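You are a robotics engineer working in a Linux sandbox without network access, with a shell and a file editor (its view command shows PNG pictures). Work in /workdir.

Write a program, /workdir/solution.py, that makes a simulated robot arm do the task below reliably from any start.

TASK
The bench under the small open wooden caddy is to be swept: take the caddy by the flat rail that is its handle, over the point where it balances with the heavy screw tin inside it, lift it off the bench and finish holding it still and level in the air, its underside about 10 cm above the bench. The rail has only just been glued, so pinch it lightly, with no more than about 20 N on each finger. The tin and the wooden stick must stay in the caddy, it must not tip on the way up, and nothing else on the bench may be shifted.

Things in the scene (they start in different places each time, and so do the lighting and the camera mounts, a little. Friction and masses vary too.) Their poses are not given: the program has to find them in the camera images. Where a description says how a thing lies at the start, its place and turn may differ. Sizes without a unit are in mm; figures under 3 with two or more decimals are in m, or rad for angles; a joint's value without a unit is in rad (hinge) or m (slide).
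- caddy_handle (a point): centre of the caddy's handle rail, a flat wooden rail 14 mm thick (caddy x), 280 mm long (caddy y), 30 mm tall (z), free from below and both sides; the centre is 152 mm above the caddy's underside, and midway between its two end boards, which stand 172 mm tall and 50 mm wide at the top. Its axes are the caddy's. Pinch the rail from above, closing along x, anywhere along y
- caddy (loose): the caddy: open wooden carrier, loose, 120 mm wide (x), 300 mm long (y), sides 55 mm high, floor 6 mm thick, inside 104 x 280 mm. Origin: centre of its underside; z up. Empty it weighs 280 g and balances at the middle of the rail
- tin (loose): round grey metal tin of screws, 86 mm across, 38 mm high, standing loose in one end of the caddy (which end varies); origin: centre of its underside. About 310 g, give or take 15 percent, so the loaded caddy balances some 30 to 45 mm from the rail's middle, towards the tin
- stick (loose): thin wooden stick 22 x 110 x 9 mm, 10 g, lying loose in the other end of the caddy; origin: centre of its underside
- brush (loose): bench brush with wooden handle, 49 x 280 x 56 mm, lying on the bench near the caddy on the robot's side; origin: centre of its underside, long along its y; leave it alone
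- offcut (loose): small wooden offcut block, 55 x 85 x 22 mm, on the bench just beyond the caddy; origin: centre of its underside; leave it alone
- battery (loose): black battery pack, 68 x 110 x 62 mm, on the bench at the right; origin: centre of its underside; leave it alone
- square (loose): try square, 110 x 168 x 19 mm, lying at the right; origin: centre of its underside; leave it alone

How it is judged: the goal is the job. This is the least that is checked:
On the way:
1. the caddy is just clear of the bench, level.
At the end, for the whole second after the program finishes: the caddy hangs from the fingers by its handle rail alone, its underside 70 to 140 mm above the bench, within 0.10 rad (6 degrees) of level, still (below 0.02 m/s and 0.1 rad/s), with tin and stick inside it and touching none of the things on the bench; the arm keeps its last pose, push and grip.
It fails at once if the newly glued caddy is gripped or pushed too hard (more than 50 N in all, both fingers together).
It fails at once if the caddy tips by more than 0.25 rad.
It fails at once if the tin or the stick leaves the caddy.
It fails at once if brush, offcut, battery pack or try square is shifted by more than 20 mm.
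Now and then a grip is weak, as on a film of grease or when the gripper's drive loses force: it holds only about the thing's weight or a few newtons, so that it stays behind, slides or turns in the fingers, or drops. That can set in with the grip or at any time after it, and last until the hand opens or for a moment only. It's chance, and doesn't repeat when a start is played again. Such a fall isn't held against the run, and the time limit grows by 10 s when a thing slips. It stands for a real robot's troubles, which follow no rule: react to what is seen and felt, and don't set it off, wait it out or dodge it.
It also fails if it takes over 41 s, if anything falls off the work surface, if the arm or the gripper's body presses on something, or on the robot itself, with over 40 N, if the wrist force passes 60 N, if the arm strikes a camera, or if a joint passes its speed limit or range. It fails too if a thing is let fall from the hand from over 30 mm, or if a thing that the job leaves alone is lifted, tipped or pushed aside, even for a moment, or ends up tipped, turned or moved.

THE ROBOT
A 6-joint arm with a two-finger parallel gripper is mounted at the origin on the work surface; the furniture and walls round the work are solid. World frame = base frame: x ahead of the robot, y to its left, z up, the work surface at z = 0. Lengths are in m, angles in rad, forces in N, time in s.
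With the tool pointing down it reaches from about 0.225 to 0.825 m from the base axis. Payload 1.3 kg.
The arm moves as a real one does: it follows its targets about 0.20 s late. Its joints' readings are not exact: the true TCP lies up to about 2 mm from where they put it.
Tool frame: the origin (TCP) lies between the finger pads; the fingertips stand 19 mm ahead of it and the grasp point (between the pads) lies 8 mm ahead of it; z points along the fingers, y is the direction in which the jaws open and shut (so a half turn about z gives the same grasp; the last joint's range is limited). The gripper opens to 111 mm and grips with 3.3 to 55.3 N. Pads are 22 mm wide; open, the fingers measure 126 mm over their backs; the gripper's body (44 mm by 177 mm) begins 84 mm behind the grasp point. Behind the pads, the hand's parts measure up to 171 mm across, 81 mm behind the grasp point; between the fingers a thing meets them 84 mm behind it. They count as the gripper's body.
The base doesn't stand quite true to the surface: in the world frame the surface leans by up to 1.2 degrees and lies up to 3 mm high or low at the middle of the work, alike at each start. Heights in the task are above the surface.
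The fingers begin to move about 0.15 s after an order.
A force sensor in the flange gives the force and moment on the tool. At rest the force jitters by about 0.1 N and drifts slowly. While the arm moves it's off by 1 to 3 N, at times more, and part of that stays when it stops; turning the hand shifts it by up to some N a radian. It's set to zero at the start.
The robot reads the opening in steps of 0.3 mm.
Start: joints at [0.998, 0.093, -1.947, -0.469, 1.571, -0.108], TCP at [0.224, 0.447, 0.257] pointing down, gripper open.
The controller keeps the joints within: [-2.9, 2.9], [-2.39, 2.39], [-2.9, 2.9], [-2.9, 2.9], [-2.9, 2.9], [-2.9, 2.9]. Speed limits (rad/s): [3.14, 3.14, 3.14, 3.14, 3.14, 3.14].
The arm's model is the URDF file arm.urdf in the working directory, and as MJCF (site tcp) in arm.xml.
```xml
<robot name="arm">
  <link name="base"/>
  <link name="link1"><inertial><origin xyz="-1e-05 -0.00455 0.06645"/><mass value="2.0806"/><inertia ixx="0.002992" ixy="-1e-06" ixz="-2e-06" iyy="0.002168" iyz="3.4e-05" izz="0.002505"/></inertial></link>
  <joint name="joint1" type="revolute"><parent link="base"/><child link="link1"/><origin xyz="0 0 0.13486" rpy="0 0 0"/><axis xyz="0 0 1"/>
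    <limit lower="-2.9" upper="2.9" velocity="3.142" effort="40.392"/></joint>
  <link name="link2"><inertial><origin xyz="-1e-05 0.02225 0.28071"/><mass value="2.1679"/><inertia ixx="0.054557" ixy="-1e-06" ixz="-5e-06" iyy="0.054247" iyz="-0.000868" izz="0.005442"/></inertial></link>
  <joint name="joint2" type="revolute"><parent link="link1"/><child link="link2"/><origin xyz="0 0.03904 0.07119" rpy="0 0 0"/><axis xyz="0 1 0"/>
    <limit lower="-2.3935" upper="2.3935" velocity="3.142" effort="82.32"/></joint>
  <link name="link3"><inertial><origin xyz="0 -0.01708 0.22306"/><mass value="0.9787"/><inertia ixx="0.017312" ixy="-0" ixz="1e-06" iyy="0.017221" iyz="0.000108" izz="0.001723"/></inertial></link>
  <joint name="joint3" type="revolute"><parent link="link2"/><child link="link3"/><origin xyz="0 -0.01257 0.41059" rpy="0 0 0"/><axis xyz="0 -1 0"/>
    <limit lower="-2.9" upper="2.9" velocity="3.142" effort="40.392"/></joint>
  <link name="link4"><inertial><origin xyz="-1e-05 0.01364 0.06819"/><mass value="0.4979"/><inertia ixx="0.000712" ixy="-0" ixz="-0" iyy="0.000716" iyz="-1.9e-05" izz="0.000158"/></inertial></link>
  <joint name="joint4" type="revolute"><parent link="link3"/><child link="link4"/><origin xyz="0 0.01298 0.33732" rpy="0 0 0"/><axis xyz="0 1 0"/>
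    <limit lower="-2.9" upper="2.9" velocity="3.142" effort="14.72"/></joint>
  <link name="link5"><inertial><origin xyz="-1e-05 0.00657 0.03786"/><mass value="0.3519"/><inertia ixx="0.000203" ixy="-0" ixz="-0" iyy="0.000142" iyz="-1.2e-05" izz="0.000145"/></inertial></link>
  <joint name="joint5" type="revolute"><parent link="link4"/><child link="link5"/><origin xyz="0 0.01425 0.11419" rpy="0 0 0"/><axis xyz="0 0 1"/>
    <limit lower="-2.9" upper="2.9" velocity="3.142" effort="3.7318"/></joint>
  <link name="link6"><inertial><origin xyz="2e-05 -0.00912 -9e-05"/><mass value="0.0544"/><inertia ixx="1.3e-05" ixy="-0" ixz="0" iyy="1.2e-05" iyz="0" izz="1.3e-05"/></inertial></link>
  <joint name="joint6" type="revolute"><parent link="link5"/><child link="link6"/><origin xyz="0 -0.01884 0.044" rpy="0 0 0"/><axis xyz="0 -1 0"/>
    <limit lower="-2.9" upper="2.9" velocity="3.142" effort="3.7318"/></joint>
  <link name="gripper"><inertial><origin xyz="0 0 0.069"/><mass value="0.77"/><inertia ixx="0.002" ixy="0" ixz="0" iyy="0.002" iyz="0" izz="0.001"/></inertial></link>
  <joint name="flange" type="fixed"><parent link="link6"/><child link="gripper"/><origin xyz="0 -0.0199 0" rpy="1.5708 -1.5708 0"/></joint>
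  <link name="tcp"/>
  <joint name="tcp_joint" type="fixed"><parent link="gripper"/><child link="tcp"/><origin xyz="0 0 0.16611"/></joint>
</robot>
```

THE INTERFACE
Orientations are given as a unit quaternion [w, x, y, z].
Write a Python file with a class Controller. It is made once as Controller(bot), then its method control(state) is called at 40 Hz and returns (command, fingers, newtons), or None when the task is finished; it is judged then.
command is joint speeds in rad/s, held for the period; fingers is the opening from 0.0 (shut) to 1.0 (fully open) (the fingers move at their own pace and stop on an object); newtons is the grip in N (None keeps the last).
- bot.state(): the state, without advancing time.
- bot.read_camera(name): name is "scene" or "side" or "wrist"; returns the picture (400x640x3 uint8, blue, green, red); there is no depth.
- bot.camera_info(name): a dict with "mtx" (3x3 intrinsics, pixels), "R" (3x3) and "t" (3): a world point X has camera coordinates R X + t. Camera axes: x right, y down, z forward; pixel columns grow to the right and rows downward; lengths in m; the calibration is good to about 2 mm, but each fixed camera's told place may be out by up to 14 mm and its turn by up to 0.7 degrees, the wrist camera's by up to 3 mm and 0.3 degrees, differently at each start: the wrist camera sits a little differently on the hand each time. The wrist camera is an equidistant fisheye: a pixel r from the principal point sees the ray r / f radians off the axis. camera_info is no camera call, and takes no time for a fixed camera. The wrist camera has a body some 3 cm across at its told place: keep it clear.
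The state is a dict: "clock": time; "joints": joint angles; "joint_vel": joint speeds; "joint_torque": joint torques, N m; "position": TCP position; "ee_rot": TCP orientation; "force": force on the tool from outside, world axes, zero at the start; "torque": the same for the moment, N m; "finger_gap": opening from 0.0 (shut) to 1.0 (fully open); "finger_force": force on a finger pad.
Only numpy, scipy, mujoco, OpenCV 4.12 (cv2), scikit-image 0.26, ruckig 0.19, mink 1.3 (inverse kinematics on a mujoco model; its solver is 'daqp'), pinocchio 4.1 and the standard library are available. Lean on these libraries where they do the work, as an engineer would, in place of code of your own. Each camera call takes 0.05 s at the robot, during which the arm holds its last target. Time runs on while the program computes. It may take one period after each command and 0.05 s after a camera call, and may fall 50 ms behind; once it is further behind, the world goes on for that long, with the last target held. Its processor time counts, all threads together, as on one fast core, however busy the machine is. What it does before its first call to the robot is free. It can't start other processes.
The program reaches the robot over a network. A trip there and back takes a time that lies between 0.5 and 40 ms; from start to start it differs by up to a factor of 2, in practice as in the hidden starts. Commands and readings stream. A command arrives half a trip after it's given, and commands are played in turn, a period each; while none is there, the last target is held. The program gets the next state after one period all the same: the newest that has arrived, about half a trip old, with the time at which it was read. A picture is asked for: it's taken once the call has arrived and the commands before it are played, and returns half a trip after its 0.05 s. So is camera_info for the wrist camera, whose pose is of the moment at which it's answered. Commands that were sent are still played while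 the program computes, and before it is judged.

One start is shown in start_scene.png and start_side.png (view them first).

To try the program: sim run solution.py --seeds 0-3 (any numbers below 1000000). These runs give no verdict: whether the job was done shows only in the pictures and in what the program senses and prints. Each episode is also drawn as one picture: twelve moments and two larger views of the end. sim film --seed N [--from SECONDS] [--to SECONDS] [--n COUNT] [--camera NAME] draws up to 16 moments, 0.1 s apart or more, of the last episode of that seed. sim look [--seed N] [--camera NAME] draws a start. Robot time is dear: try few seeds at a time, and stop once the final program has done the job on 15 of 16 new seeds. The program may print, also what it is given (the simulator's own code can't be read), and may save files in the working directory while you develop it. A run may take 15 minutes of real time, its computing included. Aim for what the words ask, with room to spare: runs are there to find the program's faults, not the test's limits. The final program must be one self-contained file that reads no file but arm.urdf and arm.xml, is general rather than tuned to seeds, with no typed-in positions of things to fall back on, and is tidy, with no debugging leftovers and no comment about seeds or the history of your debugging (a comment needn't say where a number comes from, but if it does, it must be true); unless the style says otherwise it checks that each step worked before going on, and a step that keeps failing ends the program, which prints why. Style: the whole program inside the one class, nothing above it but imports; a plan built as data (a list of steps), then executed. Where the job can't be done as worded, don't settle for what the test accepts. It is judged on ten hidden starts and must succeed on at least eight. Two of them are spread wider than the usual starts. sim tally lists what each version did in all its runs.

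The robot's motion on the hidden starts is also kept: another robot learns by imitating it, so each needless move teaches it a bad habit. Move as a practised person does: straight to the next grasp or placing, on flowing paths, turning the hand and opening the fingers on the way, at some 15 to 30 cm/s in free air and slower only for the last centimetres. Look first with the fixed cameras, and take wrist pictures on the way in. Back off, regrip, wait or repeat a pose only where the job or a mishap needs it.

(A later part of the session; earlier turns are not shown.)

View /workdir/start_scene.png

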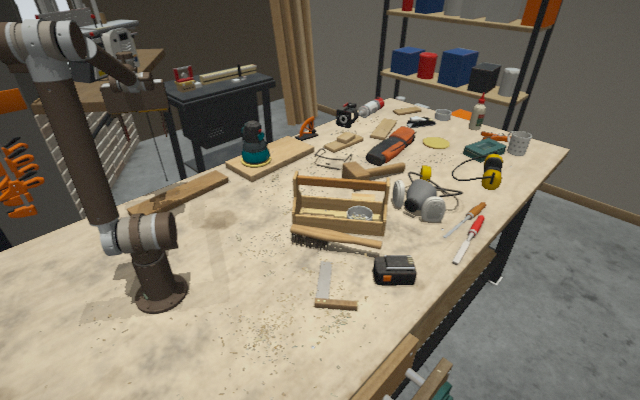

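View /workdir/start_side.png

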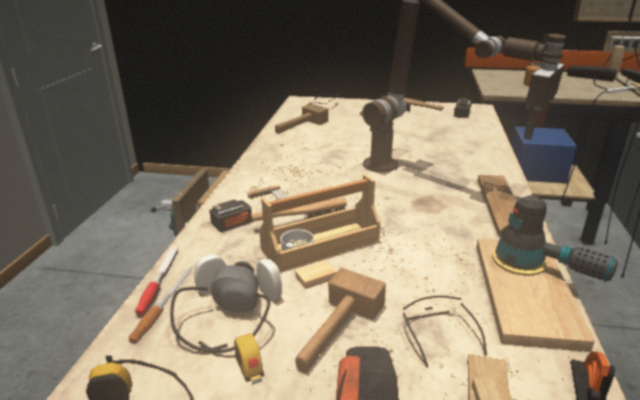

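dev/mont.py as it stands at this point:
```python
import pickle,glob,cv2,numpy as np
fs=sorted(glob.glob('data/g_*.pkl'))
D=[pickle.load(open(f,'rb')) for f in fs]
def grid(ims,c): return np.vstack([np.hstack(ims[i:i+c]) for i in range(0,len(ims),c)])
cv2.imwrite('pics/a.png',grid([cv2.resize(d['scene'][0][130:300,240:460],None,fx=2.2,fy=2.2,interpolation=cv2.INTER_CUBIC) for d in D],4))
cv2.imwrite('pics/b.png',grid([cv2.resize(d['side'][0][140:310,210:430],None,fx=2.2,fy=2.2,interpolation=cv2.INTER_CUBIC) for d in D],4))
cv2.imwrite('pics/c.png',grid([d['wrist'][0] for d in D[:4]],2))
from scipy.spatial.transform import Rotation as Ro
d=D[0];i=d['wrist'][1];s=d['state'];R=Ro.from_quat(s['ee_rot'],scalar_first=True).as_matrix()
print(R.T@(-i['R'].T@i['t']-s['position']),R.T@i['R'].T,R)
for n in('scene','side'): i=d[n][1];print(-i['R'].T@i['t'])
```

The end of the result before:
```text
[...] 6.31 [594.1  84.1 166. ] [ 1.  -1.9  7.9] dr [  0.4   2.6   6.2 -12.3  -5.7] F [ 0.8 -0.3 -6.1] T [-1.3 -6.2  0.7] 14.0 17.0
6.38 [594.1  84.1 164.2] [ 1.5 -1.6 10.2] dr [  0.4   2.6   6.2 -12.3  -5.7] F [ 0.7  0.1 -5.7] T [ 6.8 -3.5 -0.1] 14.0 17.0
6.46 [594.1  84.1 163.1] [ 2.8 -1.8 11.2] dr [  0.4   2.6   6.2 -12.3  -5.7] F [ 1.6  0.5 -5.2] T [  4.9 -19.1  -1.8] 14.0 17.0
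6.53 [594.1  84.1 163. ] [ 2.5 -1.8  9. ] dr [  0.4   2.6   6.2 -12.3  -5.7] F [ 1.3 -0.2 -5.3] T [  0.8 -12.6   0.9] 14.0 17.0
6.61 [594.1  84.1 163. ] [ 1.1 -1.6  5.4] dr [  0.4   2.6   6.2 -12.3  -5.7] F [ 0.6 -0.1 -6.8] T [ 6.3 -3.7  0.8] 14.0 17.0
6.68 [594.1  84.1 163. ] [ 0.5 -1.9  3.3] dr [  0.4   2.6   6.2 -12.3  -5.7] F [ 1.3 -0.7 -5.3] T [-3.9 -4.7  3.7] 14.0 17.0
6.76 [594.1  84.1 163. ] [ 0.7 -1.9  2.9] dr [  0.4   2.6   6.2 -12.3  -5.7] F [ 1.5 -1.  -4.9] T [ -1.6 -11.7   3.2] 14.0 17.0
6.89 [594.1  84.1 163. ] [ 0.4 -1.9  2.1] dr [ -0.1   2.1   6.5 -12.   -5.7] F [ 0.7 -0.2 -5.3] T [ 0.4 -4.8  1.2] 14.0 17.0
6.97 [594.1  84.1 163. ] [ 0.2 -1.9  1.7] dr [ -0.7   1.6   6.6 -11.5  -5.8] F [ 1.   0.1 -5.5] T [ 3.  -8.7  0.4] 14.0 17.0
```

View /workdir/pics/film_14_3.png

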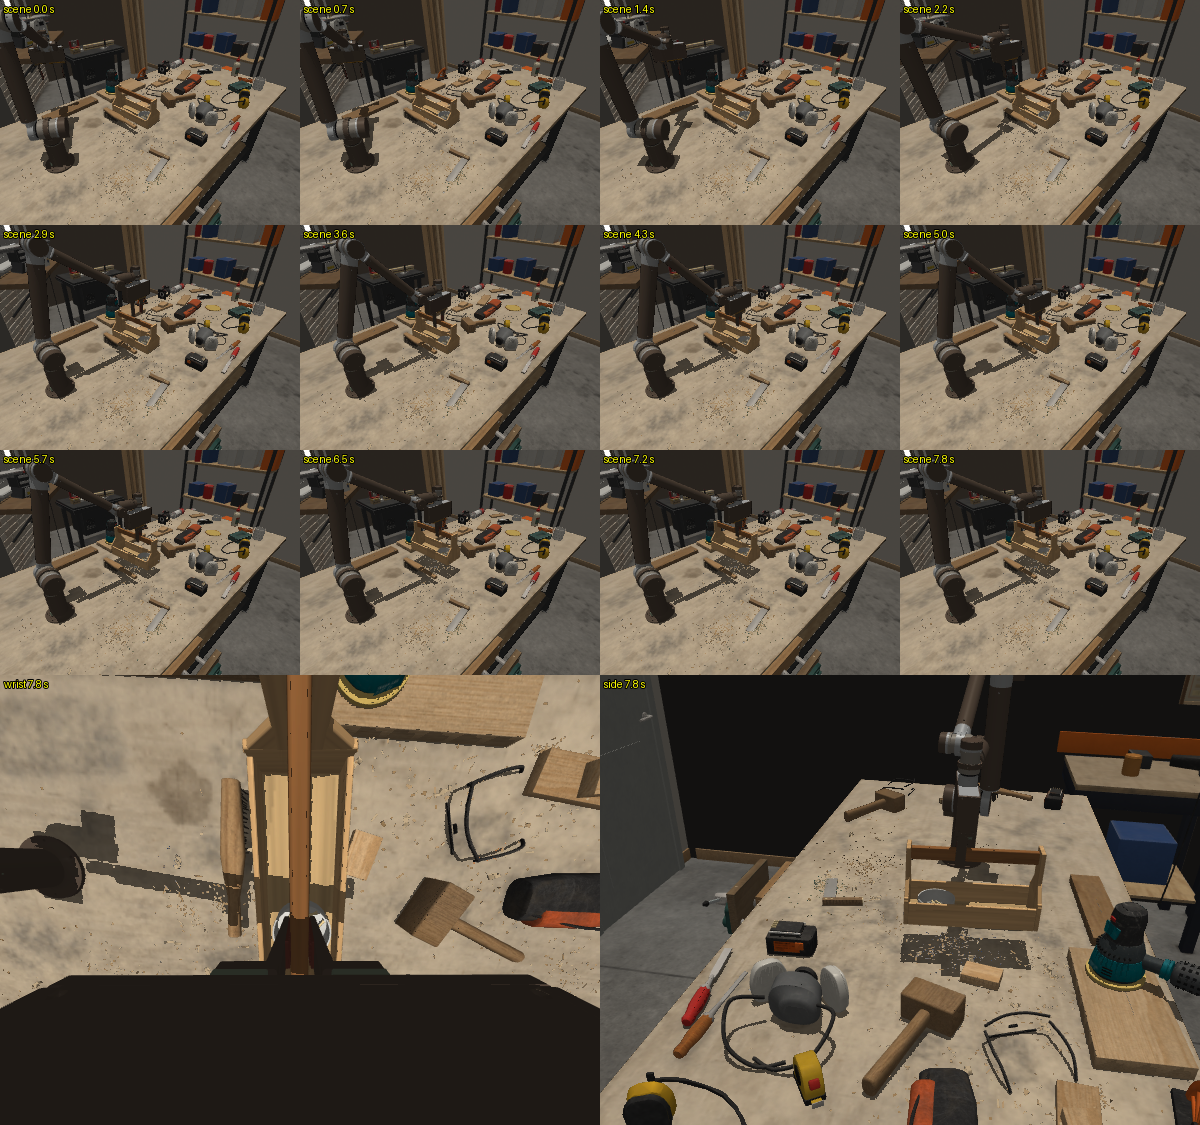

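```bash
cd /workdir; cat > dev/plot.py <<'E'
import cv2,numpy as np
def plot(t,ys,title,w=620,h=230):
    im=np.full((h,w,3),255,'u1');lo=min(np.min(y) for y in ys);hi=max(np.max(y) for y in ys)+1e-9
    Y=lambda y:h-10-(np.asarray(y)-lo)/(hi-lo)*(h-30);X=lambda x:(x-t[0])/(t[-1]-t[0])*(w-1)
    for k in range(int(t[0])+1,int(t[-1])+1):cv2.line(im,(int(X(k)),0),(int(X(k)),h),(220,)*3)
    cv2.line(im,(0,int(Y(0))),(w,int(Y(0))),(150,)*3)
    for y,c in zip(ys,[(0,0,220),(0,150,0),(220,0,0),(0,0,0)]):cv2.polylines(im,[np.c_[X(t),Y(y)].astype('i4')],False,c,1,cv2.LINE_AA)
    cv2.putText(im,'%s [%.1f %.1f]'%(title,lo,hi),(5,14),0,.5,(0,0,0));cv2.rectangle(im,(0,0),(w-1,h-1),(0,0,0));return im
def grid(ims,c):
    ims=ims+[ims[0]*0]*(-len(ims)%c);return np.vstack([np.hstack(ims[i:i+c]) for i in range(0,len(ims),c)])
E
cat > dev/sysid.py <<'E'
import pickle,glob,numpy as np,sys,cv2
sys.path.insert(0,'dev');from plot import *
from scipy.signal import lfilter
from scipy.optimize import least_squares
R=[]
for f in sorted(glob.glob('data/f_*'))[:2]:
    d=pickle.load(open(f,'rb'));t=np.array([s['clock'] for s in d['states']]);q=np.array([s['joints'] for s in d['states']]);R.append((t,q,np.array([c[1] for c in d['cmd']])))
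for f in sorted(glob.glob('data/r_*'))[:1]:
    d=pickle.load(open(f,'rb'));t=np.array([s['clock'] for s in d['states']]);q=np.array([s['joints'] for s in d['states']]);R.append((t,q,q[0]+np.cumsum([c[0][0] for c in d['cmd']],0)*.025))
h=.002
def sim(t,c,q0,tau,dl):
    T=np.arange(0,t[-1]+.1,h);kt=np.c_[t[1:]-.025,t[1:]].ravel()+np.arange(2*len(c))*1e-7;kc=np.c_[np.r_[q0,c[:-1]],c].ravel()
    u=np.interp(T,kt,kc)-q0;a=np.exp(-h/tau);y=lfilter([1-a],[1,-a],u)+q0;return np.interp(t-dl,T,y)
nom=np.array([0.998,0.093,-1.947,-0.469,1.571,-0.108]);ims=[]
for j in range(6):
    res=lambda p:np.concatenate([(q[:,j]-sim(t,c[:,j],q[0,j],*p[:2])-p[2])[t>.8] for t,q,c in R[:2]])
    p=least_squares(res,[.17,.02,0]).x;print(j,p,res(p).std())
    for t,q,c in R:
        m=sim(t,c[:,j],q[0,j],.17,.02);ims.append(plot(t,[(q[:,j]-m-(nom[j]-q[0,j]))*1e3,np.gradient(m,t)*20],'j%d resid mrad, v*20'%(j+1)))
cv2.imwrite('pics/a.png',grid(ims,3))
E
python3 dev/sysid.py
```

View /workdir/pics/a.png

```text
Traceback (most recent call last):
  File "/workdir/dev/sysid.py", line 17, in <module>
    p=least_squares(res,[.17,.02,0]).x;print(j,p,res(p).std())
      ~~~~~~~~~~~~~^^^^^^^^^^^^^^^^^
  File "/workdir/dev/sysid.py", line 16, in <lambda>
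    res=lambda p:np.concatenate([(q[:,j]-sim(t,c[:,j],q[0,j],*p[:2])-p[2])[t>.8] for t,q,c in R[:2]])
                                         ~~~^^^^^^^^^^^^^^^^^^^^^^^^
  File "/workdir/dev/sysid.py", line 12, in sim
    T=np.arange(0,t[-1]+.1,h);kt=np.c_[t[1:]-.025,t[1:]].ravel()+np.arange(2*len(c))*1e-7;kc=np.c_[np.r_[q0,c[:-1]],c].ravel()
                                 ~~~~~~~~~~~~~~~~~~~~~~~~~~~~~~~^~~~~~~~~~~~~~~~~~~~~~~~~
ValueError: operands could not be broadcast together with shapes (462,) (318,)
```

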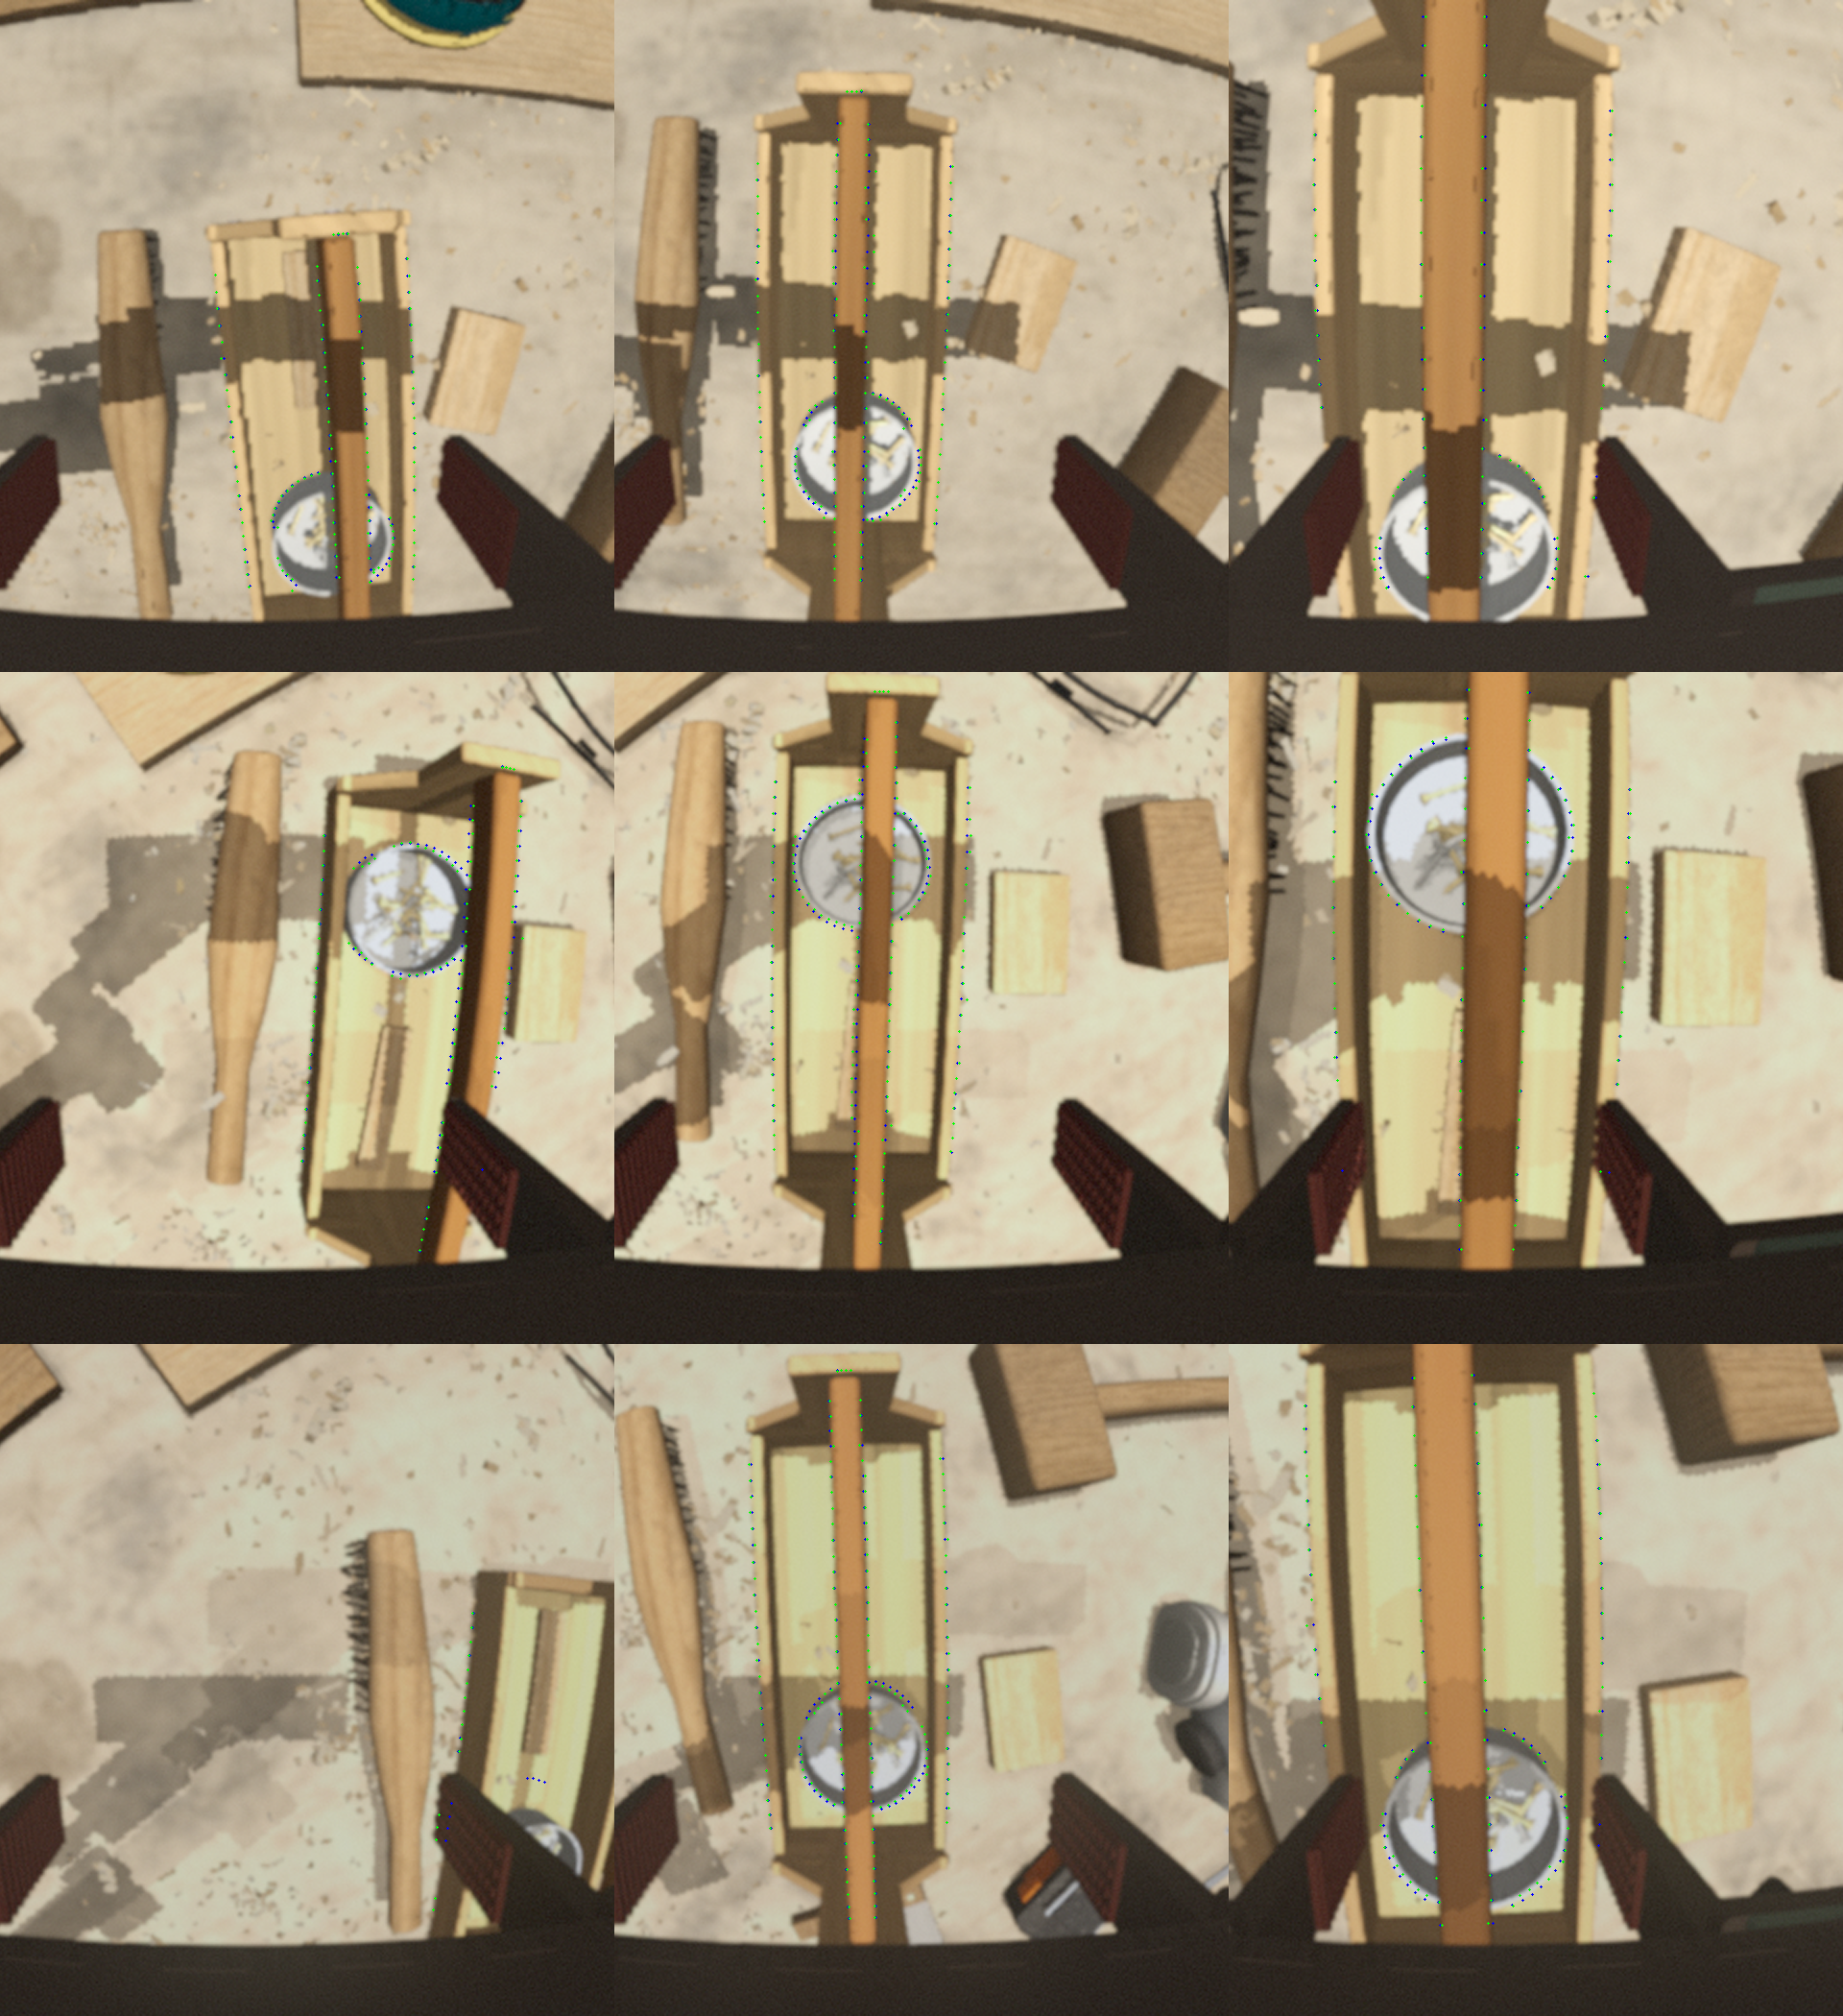

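```bash
cd /workdir; sed -i "s/R.append((t,q,np.array(\[c\[1\] for c in d\['cmd'\]\])))/ct=np.array([c[0] for c in d['cmd']]);R.append((t,q,np.array([c[1] for c in d['cmd']])[np.searchsorted(ct,t[:-1]+1e-6)-1]))/" dev/sysid.py; python3 dev/sysid.py
```

View /workdir/pics/a.png

```text
0 [ 0.07565837  0.11598159 -0.00246912] 0.002690554358598519
1 [ 0.11570126  0.094265   -0.00136277] 0.0034808692111462113
2 [0.1214998  0.10368572 0.00494963] 0.0023732224176300507
3 [ 0.12127235  0.07819755 -0.0101673 ] 0.0010006335365172958
4 [ 0.2215281   0.43304177 -0.00662238] 0.0034139812769444907
5 [ 0.09568455  0.09221504 -0.00024394] 0.0014796469462386914
```

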